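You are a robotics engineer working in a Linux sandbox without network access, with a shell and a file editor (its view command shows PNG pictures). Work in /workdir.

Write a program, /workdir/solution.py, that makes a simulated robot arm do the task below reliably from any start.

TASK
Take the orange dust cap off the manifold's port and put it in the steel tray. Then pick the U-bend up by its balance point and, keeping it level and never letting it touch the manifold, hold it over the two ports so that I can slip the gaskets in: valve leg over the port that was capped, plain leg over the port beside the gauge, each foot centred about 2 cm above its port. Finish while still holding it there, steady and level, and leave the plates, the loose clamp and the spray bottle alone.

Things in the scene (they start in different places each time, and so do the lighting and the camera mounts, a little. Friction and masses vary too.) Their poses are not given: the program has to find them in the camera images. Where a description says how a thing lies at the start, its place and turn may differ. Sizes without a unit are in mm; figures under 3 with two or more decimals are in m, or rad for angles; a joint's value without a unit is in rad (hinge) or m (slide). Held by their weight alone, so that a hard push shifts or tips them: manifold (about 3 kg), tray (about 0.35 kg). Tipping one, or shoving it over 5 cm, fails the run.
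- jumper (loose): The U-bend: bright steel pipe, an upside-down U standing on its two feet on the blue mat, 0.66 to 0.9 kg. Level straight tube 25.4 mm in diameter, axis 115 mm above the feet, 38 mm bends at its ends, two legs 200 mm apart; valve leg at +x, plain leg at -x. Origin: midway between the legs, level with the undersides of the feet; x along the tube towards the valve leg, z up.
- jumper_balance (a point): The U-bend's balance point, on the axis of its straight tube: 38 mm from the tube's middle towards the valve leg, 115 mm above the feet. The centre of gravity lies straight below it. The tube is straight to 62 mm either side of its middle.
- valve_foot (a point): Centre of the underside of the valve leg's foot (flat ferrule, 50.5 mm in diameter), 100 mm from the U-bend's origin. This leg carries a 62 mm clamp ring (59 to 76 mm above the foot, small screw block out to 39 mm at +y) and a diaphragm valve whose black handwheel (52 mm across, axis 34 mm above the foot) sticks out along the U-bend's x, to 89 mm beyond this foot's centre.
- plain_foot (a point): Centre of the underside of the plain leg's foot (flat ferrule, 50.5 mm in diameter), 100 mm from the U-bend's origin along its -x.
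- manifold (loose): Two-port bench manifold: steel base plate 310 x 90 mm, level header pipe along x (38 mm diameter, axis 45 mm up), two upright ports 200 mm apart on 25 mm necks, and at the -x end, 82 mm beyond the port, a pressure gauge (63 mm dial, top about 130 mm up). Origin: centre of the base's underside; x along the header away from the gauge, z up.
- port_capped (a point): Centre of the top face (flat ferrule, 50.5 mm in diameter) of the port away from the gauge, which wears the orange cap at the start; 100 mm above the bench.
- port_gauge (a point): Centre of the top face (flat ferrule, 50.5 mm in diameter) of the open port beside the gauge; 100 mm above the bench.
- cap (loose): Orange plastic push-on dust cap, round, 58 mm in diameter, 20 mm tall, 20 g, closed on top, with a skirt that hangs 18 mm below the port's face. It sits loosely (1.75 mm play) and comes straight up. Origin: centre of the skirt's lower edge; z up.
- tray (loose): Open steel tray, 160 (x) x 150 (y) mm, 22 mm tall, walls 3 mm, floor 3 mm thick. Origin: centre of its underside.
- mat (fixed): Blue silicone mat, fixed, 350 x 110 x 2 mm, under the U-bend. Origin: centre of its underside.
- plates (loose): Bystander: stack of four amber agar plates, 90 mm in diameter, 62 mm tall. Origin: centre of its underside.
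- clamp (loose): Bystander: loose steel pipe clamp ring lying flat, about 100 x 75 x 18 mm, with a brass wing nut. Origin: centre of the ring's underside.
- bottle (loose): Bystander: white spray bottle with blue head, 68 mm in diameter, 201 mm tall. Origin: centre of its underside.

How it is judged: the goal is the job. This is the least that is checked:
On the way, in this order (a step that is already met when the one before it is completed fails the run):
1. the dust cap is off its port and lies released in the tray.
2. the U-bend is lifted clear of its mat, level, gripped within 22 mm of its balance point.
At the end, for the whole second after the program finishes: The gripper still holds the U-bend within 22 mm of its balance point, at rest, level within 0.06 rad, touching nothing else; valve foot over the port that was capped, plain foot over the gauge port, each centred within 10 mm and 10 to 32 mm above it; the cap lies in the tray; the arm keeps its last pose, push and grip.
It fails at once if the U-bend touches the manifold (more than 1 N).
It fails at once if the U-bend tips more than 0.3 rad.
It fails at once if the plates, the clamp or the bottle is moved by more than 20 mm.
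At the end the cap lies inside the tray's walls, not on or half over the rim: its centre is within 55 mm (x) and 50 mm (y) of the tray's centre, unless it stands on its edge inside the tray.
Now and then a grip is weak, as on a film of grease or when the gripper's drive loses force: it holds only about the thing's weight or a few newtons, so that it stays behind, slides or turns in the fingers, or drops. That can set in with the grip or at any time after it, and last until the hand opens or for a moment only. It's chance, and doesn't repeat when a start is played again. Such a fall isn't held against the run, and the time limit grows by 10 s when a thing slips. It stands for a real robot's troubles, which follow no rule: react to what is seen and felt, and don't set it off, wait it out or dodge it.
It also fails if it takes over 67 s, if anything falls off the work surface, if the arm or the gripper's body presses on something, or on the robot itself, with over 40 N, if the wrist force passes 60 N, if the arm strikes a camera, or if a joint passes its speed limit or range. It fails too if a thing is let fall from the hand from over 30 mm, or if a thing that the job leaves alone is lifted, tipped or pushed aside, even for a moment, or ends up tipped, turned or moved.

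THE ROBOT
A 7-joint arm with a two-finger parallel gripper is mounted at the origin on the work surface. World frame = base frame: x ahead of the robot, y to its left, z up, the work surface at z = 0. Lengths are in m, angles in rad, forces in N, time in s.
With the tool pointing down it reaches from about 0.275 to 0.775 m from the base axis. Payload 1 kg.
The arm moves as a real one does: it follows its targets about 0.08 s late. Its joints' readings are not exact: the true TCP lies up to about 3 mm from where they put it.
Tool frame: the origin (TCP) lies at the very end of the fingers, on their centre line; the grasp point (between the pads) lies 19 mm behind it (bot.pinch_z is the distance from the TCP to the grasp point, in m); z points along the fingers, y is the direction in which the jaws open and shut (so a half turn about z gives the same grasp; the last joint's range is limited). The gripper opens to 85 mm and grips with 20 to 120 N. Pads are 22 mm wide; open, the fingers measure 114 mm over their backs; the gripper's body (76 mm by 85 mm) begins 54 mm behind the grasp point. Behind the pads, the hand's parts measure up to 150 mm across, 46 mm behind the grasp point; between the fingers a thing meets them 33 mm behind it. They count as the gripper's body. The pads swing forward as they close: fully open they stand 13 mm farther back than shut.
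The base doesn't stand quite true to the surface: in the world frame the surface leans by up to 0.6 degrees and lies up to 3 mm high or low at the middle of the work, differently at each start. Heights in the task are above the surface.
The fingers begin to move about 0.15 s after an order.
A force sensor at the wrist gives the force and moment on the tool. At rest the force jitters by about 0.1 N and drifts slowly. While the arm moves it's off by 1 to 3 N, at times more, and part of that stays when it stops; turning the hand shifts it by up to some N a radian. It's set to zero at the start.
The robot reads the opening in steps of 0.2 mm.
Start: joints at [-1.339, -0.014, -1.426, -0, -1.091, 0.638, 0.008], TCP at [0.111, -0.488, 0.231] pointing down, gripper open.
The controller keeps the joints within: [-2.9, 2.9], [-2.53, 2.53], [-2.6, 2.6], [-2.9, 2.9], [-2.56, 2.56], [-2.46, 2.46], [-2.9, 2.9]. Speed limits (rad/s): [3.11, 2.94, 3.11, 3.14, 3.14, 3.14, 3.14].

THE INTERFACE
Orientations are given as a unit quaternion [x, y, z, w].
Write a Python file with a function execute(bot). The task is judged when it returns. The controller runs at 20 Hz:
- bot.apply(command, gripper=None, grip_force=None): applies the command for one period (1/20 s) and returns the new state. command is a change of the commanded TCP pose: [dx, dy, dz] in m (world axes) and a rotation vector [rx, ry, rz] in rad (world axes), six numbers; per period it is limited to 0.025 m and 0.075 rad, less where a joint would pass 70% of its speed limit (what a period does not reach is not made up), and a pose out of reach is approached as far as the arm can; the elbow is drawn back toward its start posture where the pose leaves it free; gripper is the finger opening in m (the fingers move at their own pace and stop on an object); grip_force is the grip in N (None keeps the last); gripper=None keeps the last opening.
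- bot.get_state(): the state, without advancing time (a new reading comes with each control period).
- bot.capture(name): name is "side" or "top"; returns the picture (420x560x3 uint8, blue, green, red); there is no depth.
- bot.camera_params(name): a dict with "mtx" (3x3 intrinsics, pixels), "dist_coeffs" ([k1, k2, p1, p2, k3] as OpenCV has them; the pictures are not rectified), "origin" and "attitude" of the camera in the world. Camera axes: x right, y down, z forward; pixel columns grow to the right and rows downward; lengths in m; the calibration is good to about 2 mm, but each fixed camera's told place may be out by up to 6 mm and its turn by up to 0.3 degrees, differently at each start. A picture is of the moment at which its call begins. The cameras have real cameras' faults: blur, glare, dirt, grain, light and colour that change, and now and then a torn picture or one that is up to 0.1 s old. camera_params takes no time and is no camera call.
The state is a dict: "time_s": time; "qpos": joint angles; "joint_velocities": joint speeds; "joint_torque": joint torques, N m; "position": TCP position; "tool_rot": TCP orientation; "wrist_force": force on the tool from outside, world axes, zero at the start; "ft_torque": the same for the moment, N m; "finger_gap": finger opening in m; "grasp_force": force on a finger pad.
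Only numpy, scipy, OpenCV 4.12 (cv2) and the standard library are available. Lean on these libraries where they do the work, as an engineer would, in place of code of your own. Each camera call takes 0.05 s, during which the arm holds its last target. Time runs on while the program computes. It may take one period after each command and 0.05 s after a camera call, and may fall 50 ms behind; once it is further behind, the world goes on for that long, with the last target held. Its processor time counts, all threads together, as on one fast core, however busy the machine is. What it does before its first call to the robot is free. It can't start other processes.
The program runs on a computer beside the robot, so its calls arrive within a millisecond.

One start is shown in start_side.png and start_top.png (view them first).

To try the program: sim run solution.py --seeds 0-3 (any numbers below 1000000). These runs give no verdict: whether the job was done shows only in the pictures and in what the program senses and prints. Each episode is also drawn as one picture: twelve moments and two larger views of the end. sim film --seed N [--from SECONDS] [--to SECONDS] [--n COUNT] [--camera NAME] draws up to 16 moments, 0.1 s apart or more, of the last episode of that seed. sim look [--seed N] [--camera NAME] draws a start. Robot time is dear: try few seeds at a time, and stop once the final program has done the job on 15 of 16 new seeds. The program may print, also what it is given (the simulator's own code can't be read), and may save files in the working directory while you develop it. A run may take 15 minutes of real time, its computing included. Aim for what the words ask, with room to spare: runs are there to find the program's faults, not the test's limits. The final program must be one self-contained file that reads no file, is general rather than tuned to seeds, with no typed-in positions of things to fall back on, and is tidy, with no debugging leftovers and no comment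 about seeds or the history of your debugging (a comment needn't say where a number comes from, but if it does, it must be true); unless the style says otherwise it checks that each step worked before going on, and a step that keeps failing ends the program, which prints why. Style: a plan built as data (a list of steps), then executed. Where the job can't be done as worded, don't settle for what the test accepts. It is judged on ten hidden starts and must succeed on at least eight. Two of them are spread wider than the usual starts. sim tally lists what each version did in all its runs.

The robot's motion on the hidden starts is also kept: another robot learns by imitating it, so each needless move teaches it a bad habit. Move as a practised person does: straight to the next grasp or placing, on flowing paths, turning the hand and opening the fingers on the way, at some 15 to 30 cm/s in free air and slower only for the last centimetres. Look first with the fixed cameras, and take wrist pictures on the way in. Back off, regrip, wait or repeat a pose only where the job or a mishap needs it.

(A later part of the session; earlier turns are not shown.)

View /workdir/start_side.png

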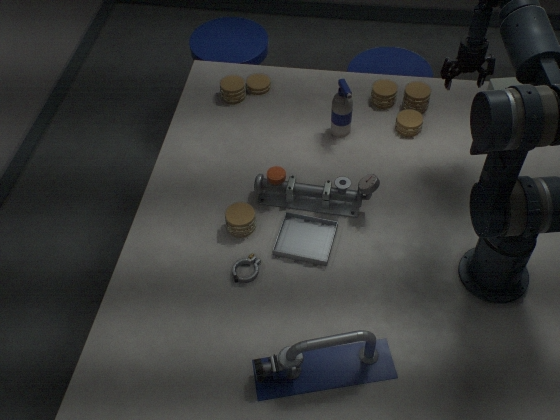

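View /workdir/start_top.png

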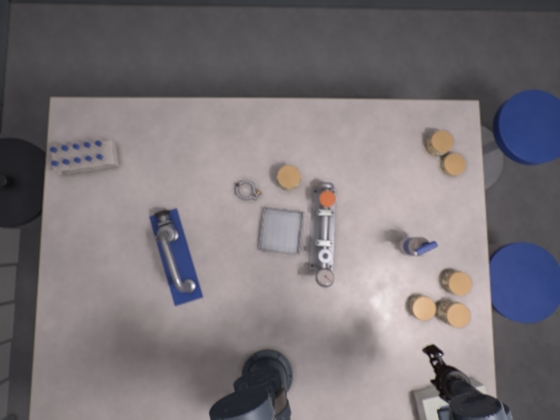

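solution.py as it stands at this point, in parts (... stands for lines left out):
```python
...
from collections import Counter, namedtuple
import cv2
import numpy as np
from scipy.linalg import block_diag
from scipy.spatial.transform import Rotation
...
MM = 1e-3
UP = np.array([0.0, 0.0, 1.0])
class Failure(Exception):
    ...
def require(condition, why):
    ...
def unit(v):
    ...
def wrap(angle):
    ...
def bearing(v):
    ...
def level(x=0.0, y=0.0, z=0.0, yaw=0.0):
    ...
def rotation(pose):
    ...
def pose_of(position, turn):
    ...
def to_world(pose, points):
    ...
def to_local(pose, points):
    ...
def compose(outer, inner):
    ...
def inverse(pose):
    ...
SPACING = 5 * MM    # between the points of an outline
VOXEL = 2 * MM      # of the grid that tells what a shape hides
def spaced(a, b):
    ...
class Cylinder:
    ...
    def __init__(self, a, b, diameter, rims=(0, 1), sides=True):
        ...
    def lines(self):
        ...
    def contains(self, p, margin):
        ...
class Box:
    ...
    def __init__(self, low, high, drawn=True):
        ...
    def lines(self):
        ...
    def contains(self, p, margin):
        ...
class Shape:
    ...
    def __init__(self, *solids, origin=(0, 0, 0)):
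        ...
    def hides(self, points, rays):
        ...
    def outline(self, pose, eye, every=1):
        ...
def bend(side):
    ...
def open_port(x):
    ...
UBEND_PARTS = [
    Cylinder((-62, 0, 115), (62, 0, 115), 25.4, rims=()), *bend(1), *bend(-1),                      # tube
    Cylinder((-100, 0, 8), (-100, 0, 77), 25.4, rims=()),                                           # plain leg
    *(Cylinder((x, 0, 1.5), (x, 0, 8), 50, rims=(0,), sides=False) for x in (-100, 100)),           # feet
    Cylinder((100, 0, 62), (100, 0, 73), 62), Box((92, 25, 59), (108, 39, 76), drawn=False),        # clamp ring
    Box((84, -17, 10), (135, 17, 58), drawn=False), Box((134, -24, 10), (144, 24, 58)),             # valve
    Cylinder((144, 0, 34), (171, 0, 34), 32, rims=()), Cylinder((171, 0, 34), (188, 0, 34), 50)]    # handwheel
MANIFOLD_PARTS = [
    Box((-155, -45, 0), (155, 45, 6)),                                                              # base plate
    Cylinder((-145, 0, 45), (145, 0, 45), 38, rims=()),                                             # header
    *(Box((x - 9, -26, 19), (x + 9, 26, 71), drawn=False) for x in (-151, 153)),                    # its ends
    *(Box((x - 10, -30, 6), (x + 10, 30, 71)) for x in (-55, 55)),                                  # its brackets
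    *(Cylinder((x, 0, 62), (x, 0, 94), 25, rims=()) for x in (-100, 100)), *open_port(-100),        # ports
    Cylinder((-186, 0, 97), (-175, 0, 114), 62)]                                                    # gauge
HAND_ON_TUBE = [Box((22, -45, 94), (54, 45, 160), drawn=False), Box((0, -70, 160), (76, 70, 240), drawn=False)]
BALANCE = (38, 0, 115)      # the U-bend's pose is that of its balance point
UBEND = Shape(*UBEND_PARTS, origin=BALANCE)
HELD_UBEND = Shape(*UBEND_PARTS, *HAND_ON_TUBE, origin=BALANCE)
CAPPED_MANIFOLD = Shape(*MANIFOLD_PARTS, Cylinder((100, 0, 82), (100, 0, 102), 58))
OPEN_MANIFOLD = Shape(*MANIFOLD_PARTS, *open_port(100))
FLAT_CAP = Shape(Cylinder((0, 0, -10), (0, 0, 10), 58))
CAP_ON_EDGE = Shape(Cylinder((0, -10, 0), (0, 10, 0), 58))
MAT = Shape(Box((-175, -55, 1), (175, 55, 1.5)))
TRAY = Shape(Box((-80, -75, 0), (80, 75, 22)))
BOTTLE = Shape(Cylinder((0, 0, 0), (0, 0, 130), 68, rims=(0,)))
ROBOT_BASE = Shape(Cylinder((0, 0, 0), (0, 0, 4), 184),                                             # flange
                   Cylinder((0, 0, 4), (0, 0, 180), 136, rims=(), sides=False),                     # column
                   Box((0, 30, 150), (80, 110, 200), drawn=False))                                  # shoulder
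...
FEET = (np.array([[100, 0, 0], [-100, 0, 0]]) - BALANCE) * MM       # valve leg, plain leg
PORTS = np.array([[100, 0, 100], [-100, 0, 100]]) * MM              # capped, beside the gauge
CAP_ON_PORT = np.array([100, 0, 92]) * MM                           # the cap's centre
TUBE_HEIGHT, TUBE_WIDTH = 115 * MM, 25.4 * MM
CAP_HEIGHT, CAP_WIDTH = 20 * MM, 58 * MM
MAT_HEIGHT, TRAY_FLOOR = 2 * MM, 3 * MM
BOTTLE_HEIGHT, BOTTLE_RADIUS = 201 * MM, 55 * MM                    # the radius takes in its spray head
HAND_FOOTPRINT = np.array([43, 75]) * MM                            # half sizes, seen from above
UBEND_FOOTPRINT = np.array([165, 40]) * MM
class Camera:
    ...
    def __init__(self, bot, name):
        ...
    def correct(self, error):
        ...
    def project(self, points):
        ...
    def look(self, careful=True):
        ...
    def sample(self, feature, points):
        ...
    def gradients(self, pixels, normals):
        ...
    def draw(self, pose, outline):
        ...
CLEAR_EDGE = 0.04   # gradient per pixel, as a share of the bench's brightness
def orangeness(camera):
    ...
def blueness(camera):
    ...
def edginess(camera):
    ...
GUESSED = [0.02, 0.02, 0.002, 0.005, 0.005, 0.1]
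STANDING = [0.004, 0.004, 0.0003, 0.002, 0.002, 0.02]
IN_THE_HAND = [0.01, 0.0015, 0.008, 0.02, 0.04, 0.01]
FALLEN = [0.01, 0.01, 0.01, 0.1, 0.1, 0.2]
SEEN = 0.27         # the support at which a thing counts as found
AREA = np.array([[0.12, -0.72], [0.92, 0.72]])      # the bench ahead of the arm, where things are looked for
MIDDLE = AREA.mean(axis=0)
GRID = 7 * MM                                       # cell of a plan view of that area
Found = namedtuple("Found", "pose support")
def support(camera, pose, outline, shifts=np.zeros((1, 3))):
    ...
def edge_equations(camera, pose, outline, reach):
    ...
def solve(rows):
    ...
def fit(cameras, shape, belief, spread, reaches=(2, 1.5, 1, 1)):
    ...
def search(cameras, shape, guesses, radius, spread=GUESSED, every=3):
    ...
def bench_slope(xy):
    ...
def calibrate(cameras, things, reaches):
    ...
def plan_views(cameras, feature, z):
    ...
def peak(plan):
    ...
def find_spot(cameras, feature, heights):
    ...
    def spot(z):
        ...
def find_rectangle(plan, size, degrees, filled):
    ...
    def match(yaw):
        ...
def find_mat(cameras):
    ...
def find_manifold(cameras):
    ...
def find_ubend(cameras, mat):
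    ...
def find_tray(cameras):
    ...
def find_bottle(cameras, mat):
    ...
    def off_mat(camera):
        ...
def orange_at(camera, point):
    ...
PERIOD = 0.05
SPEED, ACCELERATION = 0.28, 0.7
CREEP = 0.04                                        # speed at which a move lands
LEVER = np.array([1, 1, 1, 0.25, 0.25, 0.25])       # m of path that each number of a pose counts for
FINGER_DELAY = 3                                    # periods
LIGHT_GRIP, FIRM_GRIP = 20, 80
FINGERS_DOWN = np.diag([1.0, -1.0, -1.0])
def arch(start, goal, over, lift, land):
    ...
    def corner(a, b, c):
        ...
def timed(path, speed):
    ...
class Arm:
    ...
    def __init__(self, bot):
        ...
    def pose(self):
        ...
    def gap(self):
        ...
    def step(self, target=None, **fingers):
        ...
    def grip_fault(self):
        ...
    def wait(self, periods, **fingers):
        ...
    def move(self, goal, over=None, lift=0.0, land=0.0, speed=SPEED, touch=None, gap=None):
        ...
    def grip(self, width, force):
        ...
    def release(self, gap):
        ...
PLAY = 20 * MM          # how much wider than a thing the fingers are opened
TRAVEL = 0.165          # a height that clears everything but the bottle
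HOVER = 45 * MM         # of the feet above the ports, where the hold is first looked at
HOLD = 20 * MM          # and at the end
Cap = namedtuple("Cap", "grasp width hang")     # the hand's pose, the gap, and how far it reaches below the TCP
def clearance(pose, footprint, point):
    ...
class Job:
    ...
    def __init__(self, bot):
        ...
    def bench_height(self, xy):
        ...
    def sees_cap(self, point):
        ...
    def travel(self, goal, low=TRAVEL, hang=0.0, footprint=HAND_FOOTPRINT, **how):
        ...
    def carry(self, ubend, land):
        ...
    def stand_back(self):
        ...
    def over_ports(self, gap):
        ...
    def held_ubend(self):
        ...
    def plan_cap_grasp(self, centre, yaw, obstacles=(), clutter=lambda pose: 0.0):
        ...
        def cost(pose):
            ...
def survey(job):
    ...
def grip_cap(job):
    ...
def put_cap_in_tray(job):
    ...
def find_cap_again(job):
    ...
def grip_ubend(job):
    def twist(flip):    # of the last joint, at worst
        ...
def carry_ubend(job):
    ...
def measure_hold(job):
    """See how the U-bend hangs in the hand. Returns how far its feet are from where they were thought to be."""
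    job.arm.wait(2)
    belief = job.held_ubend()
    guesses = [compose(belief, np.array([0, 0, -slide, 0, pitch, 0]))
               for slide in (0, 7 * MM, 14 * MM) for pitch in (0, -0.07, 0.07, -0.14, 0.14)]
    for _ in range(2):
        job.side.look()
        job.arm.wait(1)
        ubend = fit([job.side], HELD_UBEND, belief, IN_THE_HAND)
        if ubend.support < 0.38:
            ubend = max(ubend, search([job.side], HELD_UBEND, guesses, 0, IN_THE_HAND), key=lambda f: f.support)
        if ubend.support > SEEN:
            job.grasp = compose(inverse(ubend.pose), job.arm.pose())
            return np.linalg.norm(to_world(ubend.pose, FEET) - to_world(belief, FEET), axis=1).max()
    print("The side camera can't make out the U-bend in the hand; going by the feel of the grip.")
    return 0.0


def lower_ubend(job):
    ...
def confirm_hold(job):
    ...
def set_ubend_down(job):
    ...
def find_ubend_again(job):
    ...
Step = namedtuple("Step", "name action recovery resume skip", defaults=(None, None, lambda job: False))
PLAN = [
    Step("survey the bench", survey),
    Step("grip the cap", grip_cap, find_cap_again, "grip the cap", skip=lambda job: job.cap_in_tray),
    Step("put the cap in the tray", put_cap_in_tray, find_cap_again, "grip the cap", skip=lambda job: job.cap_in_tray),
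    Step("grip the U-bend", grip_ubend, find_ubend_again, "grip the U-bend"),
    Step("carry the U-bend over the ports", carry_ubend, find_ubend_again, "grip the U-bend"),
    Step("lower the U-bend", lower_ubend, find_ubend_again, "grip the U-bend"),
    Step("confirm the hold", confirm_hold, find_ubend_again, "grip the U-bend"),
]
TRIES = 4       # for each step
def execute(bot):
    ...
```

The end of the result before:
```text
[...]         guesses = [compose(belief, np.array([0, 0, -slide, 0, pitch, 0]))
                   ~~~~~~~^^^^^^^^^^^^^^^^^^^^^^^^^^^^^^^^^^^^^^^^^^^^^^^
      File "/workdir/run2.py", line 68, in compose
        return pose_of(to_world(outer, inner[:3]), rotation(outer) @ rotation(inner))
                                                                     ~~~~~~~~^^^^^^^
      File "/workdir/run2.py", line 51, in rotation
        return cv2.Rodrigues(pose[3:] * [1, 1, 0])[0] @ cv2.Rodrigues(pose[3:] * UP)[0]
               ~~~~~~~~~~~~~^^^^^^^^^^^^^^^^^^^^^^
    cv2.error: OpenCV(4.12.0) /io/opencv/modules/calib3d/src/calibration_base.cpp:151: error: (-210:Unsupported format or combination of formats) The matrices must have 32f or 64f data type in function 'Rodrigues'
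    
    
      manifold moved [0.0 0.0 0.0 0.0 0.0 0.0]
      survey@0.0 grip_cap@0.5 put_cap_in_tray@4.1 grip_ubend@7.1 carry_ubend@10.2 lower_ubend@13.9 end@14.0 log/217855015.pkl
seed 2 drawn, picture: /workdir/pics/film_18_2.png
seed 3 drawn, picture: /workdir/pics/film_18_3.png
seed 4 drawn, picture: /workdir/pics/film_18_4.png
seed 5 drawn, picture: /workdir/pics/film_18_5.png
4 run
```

```bash
cd /workdir; sed -i 's/np.array(\[0, 0, -slide, 0, pitch, 0\])/np.array([0.0, 0.0, -slide, 0.0, pitch, 0.0])/' solution.py; wc solution.py; cat solution.py harness.py > run2.py; sim run run2.py --seeds 6
```

```text
  875  5391 42814 solution.py
seed 6: ran (15.83 s, 0.28 s of it while the program computed)
  peaks (forces smoothed over 0.04 s; joint_speed as a share of its limit): {'wrist_N': 18.36, 'joint_speed': 0.28}
  printed:
      grip 57.0 gf 22 shift 0.0
      grip 23.3 gf 78 shift 0.0
      hold moved 3.7 grasp [  0.6   0.2  -2.9   1.0 -12.0  -1.8] feet [-1.3 -0.1 49.3 -1.3 -0.6 51.3] tilt 0.010 sup 0.49
      hold moved 1.7 grasp [ 1.1  0.2 -0.8  0.7 -9.3 -2.1] feet [-0.4 -0.2 18.0 -0.4 -0.2 17.4] tilt 0.004 sup 0.48
    The cap is in the tray and the U-bend is held over the ports.
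      manifold moved [ 0.1  0.1 -0.0  0.1  0.0  1.0]
      survey@0.0 grip_cap@0.6 put_cap_in_tray@4.6 grip_ubend@7.0 carry_ubend@10.4 lower_ubend@13.4 confirm_hold@14.2 end@14.5 log/217957982.pkl
seed 6 drawn, picture: /workdir/pics/film_19_6.png
1 run
```

```bash
cd /workdir; cat > dev5.py <<'E'
import sys,pickle,numpy as np
from scipy.spatial.transform import Rotation as R
np.set_printoptions(precision=1,suppress=True,linewidth=200,floatmode='fixed')
L=pickle.load(open(sys.argv[1],'rb')); t0,t1=map(float,sys.argv[2:4])
for tag,c,k,s in L['states']:
    if t0<=s['time_s']<=t1: print('%.2f'%s['time_s'],tag[:10],c[:3]*1e3,{a:round(b,3) for a,b in k.items() if b is not None},'p',s['position']*1e3,'gap %.1f gf %.1f'%(s['finger_gap']*1e3,s['grasp_force']),s['wrist_force'],s['ft_torque']*100)
E
python3 dev5.py log/217957982.pkl 12.9 15;python3 dev5.py log/217957982.pkl 3.5 4.9; python3 dev5.py log/217854451.pkl 9.4 10.9
```

View /workdir/pics/film_19_6.png

```text
12.93 carry_uben [  2.7 -12.0  -1.0] {} p [ 590.3 -140.5  265.6] gap 23.3 gf 78.8 [-3.6 -1.0 -6.2] [-7.8 11.7 -8.6]
12.98 carry_uben [  2.3 -10.3  -1.2] {} p [ 593.3 -153.1  264.7] gap 23.3 gf 78.8 [-3.9 -2.5 -7.7] [-14.7  10.9  -9.1]
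13.03 carry_uben [ 2.0 -8.7 -1.4] {} p [ 595.9 -164.4  263.5] gap 23.3 gf 78.8 [-3.5 -2.8 -8.8] [-19.4   8.4  -9.0]
13.08 carry_uben [ 1.6 -7.1 -1.5] {} p [ 598.2 -174.0  262.0] gap 23.3 gf 78.8 [-1.7 -2.7 -7.4] [-21.8  11.7  -9.6]
13.13 carry_uben [ 1.3 -5.7 -1.6] {} p [ 600.3 -181.8  260.0] gap 23.3 gf 78.8 [-1.7 -1.0 -7.0] [-20.1   9.0  -8.5]
13.18 carry_uben [ 1.0 -4.5 -1.7] {} p [ 601.9 -187.7  257.5] gap 23.3 gf 78.8 [-3.3 -1.2 -7.5] [-16.2   7.4  -8.4]
13.23 carry_uben [ 0.8 -3.5 -1.9] {} p [ 603.1 -192.3  254.8] gap 23.3 gf 78.8 [-2.8 -1.7 -7.5] [-13.8   8.1  -7.2]
13.28 carry_uben [ 0.6 -2.6 -2.1] {} p [ 604.1 -195.6  252.1] gap 23.3 gf 78.8 [-3.5 -2.5 -7.8] [-13.5  11.8  -7.7]
13.33 carry_uben [ 0.4 -1.6 -2.2] {} p [ 604.7 -197.9  249.4] gap 23.3 gf 78.8 [-3.0 -2.4 -7.9] [-10.4   6.8  -7.9]
13.38 carry_uben [ 0.1 -0.5 -1.5] {} p [ 605.0 -199.4  247.3] gap 23.3 gf 78.8 [-3.8 -1.5 -8.0] [-10.3   8.9  -7.8]
13.43 carry_uben [ 0.0 -0.2 -1.2] {} p [ 605.3 -200.2  246.3] gap 23.3 gf 78.8 [-4.3 -1.2 -8.1] [-8.2 12.7 -8.6]
13.48 lower_uben [0.0 0.0 0.0] {} p [ 605.7 -200.5  246.0] gap 23.3 gf 78.8 [-4.2 -0.6 -7.5] [-4.1 16.6 -7.8]
13.53 lower_uben [0.0 0.0 0.0] {} p [ 606.4 -200.7  245.9] gap 23.3 gf 78.8 [-3.7 -0.7 -7.7] [-6.2  7.4 -8.5]
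13.73 lower_uben [0.0 0.0 0.0] {} p [ 606.2 -200.6  244.3] gap 23.3 gf 78.8 [-3.6 -1.0 -7.6] [-2.9 11.1 -7.1]
13.78 lower_uben [ 0.0  0.0 -1.3] {} p [ 606.2 -200.6  243.9] gap 23.3 gf 78.8 [-4.0 -0.9 -6.7] [-2.4 13.9 -7.2]
13.83 lower_uben [ 0.1  0.0 -1.9] {} p [ 606.5 -200.7  243.1] gap 23.3 gf 78.8 [-3.6 -1.2 -6.0] [-3.4 15.0 -8.0]
13.88 lower_uben [ 0.1  0.0 -3.6] {} p [ 606.9 -200.8  241.1] gap 23.3 gf 78.8 [-3.7 -1.3 -5.8] [-1.6 12.1 -8.8]
13.93 lower_uben [ 0.1  0.1 -4.5] {} p [ 607.3 -200.8  237.4] gap 23.3 gf 78.8 [-3.6 -1.0 -6.9] [-2.1  9.1 -8.2]
13.98 lower_uben [ 0.1  0.1 -4.5] {} p [ 607.3 -200.8  232.1] gap 23.3 gf 78.8 [-3.8  0.2 -7.2] [-4.2  5.7 -7.7]
14.03 lower_uben [ 0.1  0.0 -3.8] {} p [ 606.7 -200.6  225.8] gap 23.3 gf 78.8 [-3.1 -1.8 -7.8] [-5.7  7.5 -7.6]
14.08 lower_uben [ 0.1  0.0 -3.1] {} p [ 605.7 -200.3  220.0] gap 23.3 gf 78.8 [-4.2 -0.8 -9.3] [-2.8 13.6 -8.6]
14.13 lower_uben [ 0.1  0.0 -2.6] {} p [ 604.9 -200.1  215.8] gap 23.3 gf 78.8 [-4.7 -0.8 -7.8] [-1.5 20.0 -7.8]
14.18 lower_uben [ 0.0  0.0 -1.3] {} p [ 604.9 -200.0  213.3] gap 23.3 gf 78.8 [-3.8 -0.6 -8.2] [-2.0 17.3 -8.0]
14.23 lower_uben [ 0.0  0.0 -1.1] {} p [ 605.2 -200.2  212.4] gap 23.3 gf 78.8 [-4.0 -0.8 -8.0] [-2.5 13.9 -8.1]
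14.28 confirm_ho [0.0 0.0 0.0] {} p [ 605.9 -200.4  212.6] gap 23.3 gf 78.8 [-4.0 -0.8 -7.5] [-3.5 10.6 -8.2]
14.33 confirm_ho [0.0 0.0 0.0] {} p [ 606.3 -200.5  213.4] gap 23.3 gf 78.8 [-3.8 -0.7 -7.0] [-3.2  9.8 -8.1]
14.53 confirm_ho [0.0 0.0 0.0] {} p [ 606.5 -200.6  214.4] gap 23.3 gf 78.8 [-3.8 -0.8 -7.3] [-2.6 13.1 -8.7]
3.53 grip_cap [ 0.1  0.0 -7.7] {'gripper': 0.078} p [ 667.3 -203.5  122.5] gap 78.0 gf 0.0 [-3.3 -1.0 -1.1] [-0.6  8.2 -7.8]
3.58 grip_cap [ 0.0  0.0 -6.3] {'gripper': 0.078} p [ 668.9 -203.9  114.8] gap 78.0 gf 0.0 [-3.5 -2.0  0.5] [-5.5  8.4 -9.0]
3.63 grip_cap [ 0.0  0.0 -5.1] {'gripper': 0.078} p [ 668.8 -203.9  107.6] gap 78.0 gf 0.0 [-4.4 -1.4  0.4] [-3.9 11.0 -6.9]
3.68 grip_cap [ 0.0  0.0 -4.2] {'gripper': 0.078} p [ 668.0 -203.7  101.2] gap 78.0 gf 0.0 [-4.5 -0.5 -0.8] [-3.4 12.4 -8.0]
3.73 grip_cap [ 0.0  0.0 -3.5] {'gripper': 0.078} p [ 667.6 -203.5   96.0] gap 78.0 gf 0.0 [-3.6 -1.2 -0.6] [-3.1 12.9 -7.8]
3.78 grip_cap [ 0.0  0.0 -2.8] {'gripper': 0.078} p [ 667.6 -203.5   91.9] gap 78.0 gf 0.0 [-4.3 -0.5 -0.0] [-3.1 12.0 -8.2]
3.83 grip_cap [ 0.0  0.0 -1.7] {'gripper': 0.078} p [ 667.9 -203.7   88.8] gap 78.0 gf 0.0 [-4.0 -1.3 -0.5] [-2.7 10.8 -7.3]
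3.88 grip_cap [ 0.0  0.0 -1.2] {'gripper': 0.078} p [ 668.0 -204.0   86.5] gap 78.0 gf 0.0 [-3.8 -0.6 -0.3] [-1.8 11.1 -8.0]
3.93 grip_cap [0.0 0.0 0.0] {'gripper': np.float64(0.075), 'grip_force': 20} p [ 668.1 -204.4   85.1] gap 78.0 gf 0.0 [-3.2 -0.5 -0.7] [-1.7 11.0 -8.5]
3.98 grip_cap [0.0 0.0 0.0] {'gripper': np.float64(0.072), 'grip_force': 20} p [ 668.0 -204.7   84.4] gap 78.0 gf 0.0 [-3.7 -0.6 -0.4] [-2.3 11.0 -7.9]
4.03 grip_cap [0.0 0.0 0.0] {'gripper': np.float64(0.069), 'grip_force': 20} p [ 668.0 -205.0   84.2] gap 78.0 gf 0.0 [-3.8 -0.9 -0.1] [-2.3 11.4 -8.1]
4.08 grip_cap [0.0 0.0 0.0] {'gripper': np.float64(0.066), 'grip_force': 20} p [ 668.0 -205.2   84.2] gap 75.0 gf 0.0 [-3.9 -0.9  0.1] [-3.0 11.9 -7.8]
4.13 grip_cap [0.0 0.0 0.0] {'gripper': np.float64(0.063), 'grip_force': 20} p [ 668.0 -205.3   84.2] gap 72.1 gf 0.0 [-3.7 -0.8  0.0] [-2.7 11.7 -7.9]
4.18 grip_cap [0.0 0.0 0.0] {'gripper': 0.06, 'grip_force': 20} p [ 668.0 -205.4   84.2] gap 69.2 gf 0.0 [-3.6 -0.8 -0.0] [-3.1 11.1 -7.6]
4.23 grip_cap [0.0 0.0 0.0] {'gripper': 0.06, 'grip_force': 20} p [ 668.0 -205.5   84.2] gap 66.2 gf 0.0 [-3.5 -0.8  0.1] [-2.6 11.3 -7.1]
4.28 grip_cap [0.0 0.0 0.0] {'gripper': 0.06, 'grip_force': 20} p [ 668.0 -205.5   84.1] gap 63.1 gf 0.0 [-3.6 -0.5 -0.0] [-3.2 11.3 -7.7]
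4.33 grip_cap [0.0 0.0 0.0] {'gripper': 0.06, 'grip_force': 20} p [ 667.9 -205.5   83.8] gap 60.1 gf 0.0 [-3.6 -0.7  0.3] [-3.3 11.9 -7.8]
4.38 grip_cap [0.0 0.0 0.0] {'gripper': 0.0, 'grip_force': 20} p [ 667.9 -205.5   83.6] gap 60.1 gf 0.0 [-3.6 -0.7  0.1] [-1.7 10.8 -7.7]
4.43 grip_cap [0.0 0.0 0.0] {'gripper': 0.0, 'grip_force': 20} p [ 667.8 -205.5   83.5] gap 59.9 gf 0.0 [-3.7 -0.7  0.1] [-2.8 10.8 -7.9]
4.48 grip_cap [0.0 0.0 0.0] {'gripper': 0.0, 'grip_force': 20} p [ 667.8 -205.5   83.4] gap 59.9 gf 0.0 [-3.7 -1.0 -0.1] [-2.6 11.8 -7.8]
4.53 grip_cap [0.0 0.0 0.0] {'gripper': 0.0, 'grip_force': 20} p [ 668.0 -205.6   83.6] gap 57.0 gf 21.3 [-3.8 -1.4  8.0] [-7.7 18.3 -8.4]
4.58 grip_cap [0.0 0.0 0.0] {'gripper': 0.0, 'grip_force': 20} p [ 668.0 -205.6   83.5] gap 57.0 gf 21.6 [-4.3 -1.0 12.2] [-4.9 25.9 -8.0]
4.63 put_cap_in [0.0 0.0 1.3] {} p [ 668.0 -205.6   83.5] gap 57.0 gf 21.6 [-4.5 -1.0 11.7] [-4.9 26.1 -9.7]
4.68 put_cap_in [0.0 0.0 2.2] {} p [ 668.0 -205.6   83.6] gap 57.0 gf 21.6 [-4.6 -1.2 11.7] [-4.3 26.6 -8.2]
4.73 put_cap_in [0.0 0.0 3.9] {} p [ 668.1 -205.6   83.6] gap 57.0 gf 20.9 [-4.3 -0.8  2.2] [-0.4 20.7 -7.0]
4.78 put_cap_in [0.0 0.0 4.9] {} p [ 667.9 -205.5   84.3] gap 57.0 gf 21.4 [-3.0 -1.2  0.0] [-5.1  7.8 -7.9]
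4.83 put_cap_in [0.0 0.0 6.0] {} p [ 666.5 -205.1   86.3] gap 57.0 gf 21.7 [ 0.9 -0.6 -3.0] [ -2.2 -67.9  -9.0]
4.88 put_cap_in [-0.0  0.0  7.3] {} p [ 666.6 -205.1   91.1] gap 57.0 gf 21.8 [ 0.4 -0.3 -2.8] [ -0.9 -45.9  -9.3]
9.43 grip_ubend [ 0.0  0.0 -6.2] {'gripper': 0.045} p [541.7 336.7 132.6] gap 45.4 gf 0.0 [-2.4 -0.2  0.6] [ 1.0 -0.3 -0.9]
9.47 grip_ubend [ 0.0  0.0 -5.1] {'gripper': 0.045} p [540.6 336.0 124.1] gap 45.4 gf 0.0 [-2.0 -1.2  0.2] [-0.6  2.5 -0.2]
9.53 grip_ubend [ 0.0  0.0 -4.2] {'gripper': 0.045} p [539.2 335.2 116.2] gap 45.4 gf 0.0 [-2.1 -1.1  0.1] [-1.4  4.2 -0.0]
9.57 grip_ubend [ 0.0  0.0 -3.4] {'gripper': 0.045} p [538.5 334.5 110.0] gap 45.4 gf 0.0 [-1.8 -1.2  0.1] [-1.8  4.3 -0.4]
9.62 grip_ubend [ 0.0  0.0 -2.8] {'gripper': 0.045} p [538.6 334.2 105.5] gap 45.4 gf 0.0 [-2.1 -0.7 -0.2] [-1.9  3.0 -0.4]
9.68 grip_ubend [ 0.0  0.0 -1.6] {'gripper': 0.045} p [538.9 334.3 102.3] gap 45.4 gf 0.0 [-2.0 -1.0 -0.2] [-1.1  2.5  0.1]
9.72 grip_ubend [ 0.0  0.0 -1.2] {'gripper': 0.045} p [539.3 334.5 100.4] gap 45.4 gf 0.0 [-1.8 -0.5 -0.4] [-0.5  2.3  0.0]
9.78 grip_ubend [0.0 0.0 0.0] {'gripper': np.float64(0.042), 'grip_force': 20} p [539.6 334.5  99.3] gap 45.4 gf 0.0 [-1.8 -0.3 -0.3] [-0.4  2.8  0.2]
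9.82 grip_ubend [0.0 0.0 0.0] {'gripper': np.float64(0.039), 'grip_force': 20} p [539.9 334.3  98.9] gap 45.4 gf 0.0 [-1.7 -0.4 -0.4] [-1.1  2.6  0.6]
9.88 grip_ubend [0.0 0.0 0.0] {'gripper': np.float64(0.036), 'grip_force': 20} p [540.1 334.2  98.9] gap 45.4 gf 0.0 [-1.8 -0.5 -0.2] [-1.4  2.9  0.5]
9.93 grip_ubend [0.0 0.0 0.0] {'gripper': np.float64(0.033), 'grip_force': 20} p [540.3 334.1  98.9] gap 42.5 gf 0.0 [-1.6 -0.5 -0.1] [-0.9  2.8  0.3]
9.97 grip_ubend [0.0 0.0 0.0] {'gripper': np.float64(0.03), 'grip_force': 20} p [540.3 334.0  98.9] gap 39.6 gf 0.0 [-1.8 -0.4 -0.3] [-1.0  2.3 -0.4]
10.03 grip_ubend [0.0 0.0 0.0] {'gripper': np.float64(0.027), 'grip_force': 20} p [540.4 334.0  98.9] gap 36.6 gf 0.0 [-1.8 -0.3 -0.2] [-0.9  3.1 -0.1]
10.07 grip_ubend [0.0 0.0 0.0] {'gripper': 0.027, 'grip_force': 20} p [540.5 334.0  98.9] gap 33.7 gf 0.0 [-1.7 -0.2 -0.2] [-0.4  2.6 -0.2]
10.12 grip_ubend [0.0 0.0 0.0] {'gripper': 0.027, 'grip_force': 20} p [540.6 333.9  98.9] gap 30.5 gf 0.0 [-1.8 -0.3 -0.2] [-1.1  2.3  0.6]
10.18 grip_ubend [0.0 0.0 0.0] {'gripper': 0.027, 'grip_force': 20} p [540.6 334.0  98.9] gap 27.6 gf 0.6 [-2.7  0.8  1.1] [18.2 19.9 -0.5]
10.22 grip_ubend [-0.9  1.6 -0.0] {} p [540.6 334.0  98.9] gap 27.3 gf 1.0 [-3.0  1.2  1.7] [28.0 27.4 -0.8]
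10.28 grip_ubend [0.0 0.0 0.0] {'gripper': 0.027, 'grip_force': 20} p [540.6 334.0  98.9] gap 27.3 gf 1.0 [-3.3  0.8  1.7] [25.8 34.5 -1.0]
10.32 grip_ubend [0.0 0.0 0.0] {'gripper': 0.0, 'grip_force': 80} p [540.6 334.0  98.8] gap 27.3 gf 1.0 [-3.0  1.1  1.5] [31.1 21.9 -0.8]
10.38 grip_ubend [0.0 0.0 0.0] {'gripper': 0.0, 'grip_force': 80} p [540.6 334.0  98.6] gap 27.3 gf 1.0 [-3.0  1.3  1.5] [29.9 24.2  0.1]
10.43 grip_ubend [0.0 0.0 0.0] {'gripper': 0.0, 'grip_force': 80} p [540.6 334.0  98.4] gap 27.3 gf 1.0 [-3.1  1.2  1.3] [31.1 21.7  0.4]
10.47 grip_ubend [0.0 0.0 0.0] {'gripper': 0.0, 'grip_force': 80} p [540.6 334.1  98.6] gap 23.3 gf 78.5 [-8.1  0.5 10.3] [ 6.4 96.4 -6.4]
10.53 grip_ubend [0.0 0.0 0.0] {'gripper': 0.0, 'grip_force': 80} p [540.5 334.3  98.5] gap 23.3 gf 78.1 [-6.6  1.2 17.5] [16.9 74.7 -7.1]
10.57 carry_uben [0.0 0.0 1.3] {} p [540.4 334.4  98.5] gap 23.3 gf 78.0 [-5.8  1.0 16.1] [ 9.1 61.2 -8.4]
10.62 carry_uben [0.0 0.0 2.2] {} p [540.4 334.4  98.6] gap 23.3 gf 78.0 [-5.6  0.9 15.6] [ 7.7 58.8 -9.0]
10.68 carry_uben [0.0 0.0 4.0] {} p [540.4 334.4  98.6] gap 23.3 gf 78.1 [-3.0  0.2  2.4] [-1.1 12.5 -9.2]
10.72 carry_uben [0.0 0.0 5.0] {} p [539.9 334.0  99.0] gap 23.1 gf 78.7 [-0.4  0.9 -9.9] [20.9 -7.6  4.9]
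10.78 carry_uben [0.0 0.0 6.1] {} p [537.9 332.8 100.6] gap 23.1 gf 78.7 [ -2.1   0.0 -11.7] [ 5.4 -5.8  0.2]
10.82 carry_uben [0.0 0.0 7.4] {} p [536.5 331.9 104.7] gap 23.1 gf 78.7 [ -3.3   0.2 -10.8] [-9.2 17.7 -0.6]
10.88 carry_uben [0.0 0.0 9.0] {} p [536.2 331.8 111.9] gap 23.1 gf 78.7 [ -2.7  -0.8 -10.9] [-12.0  20.5   0.5]
```

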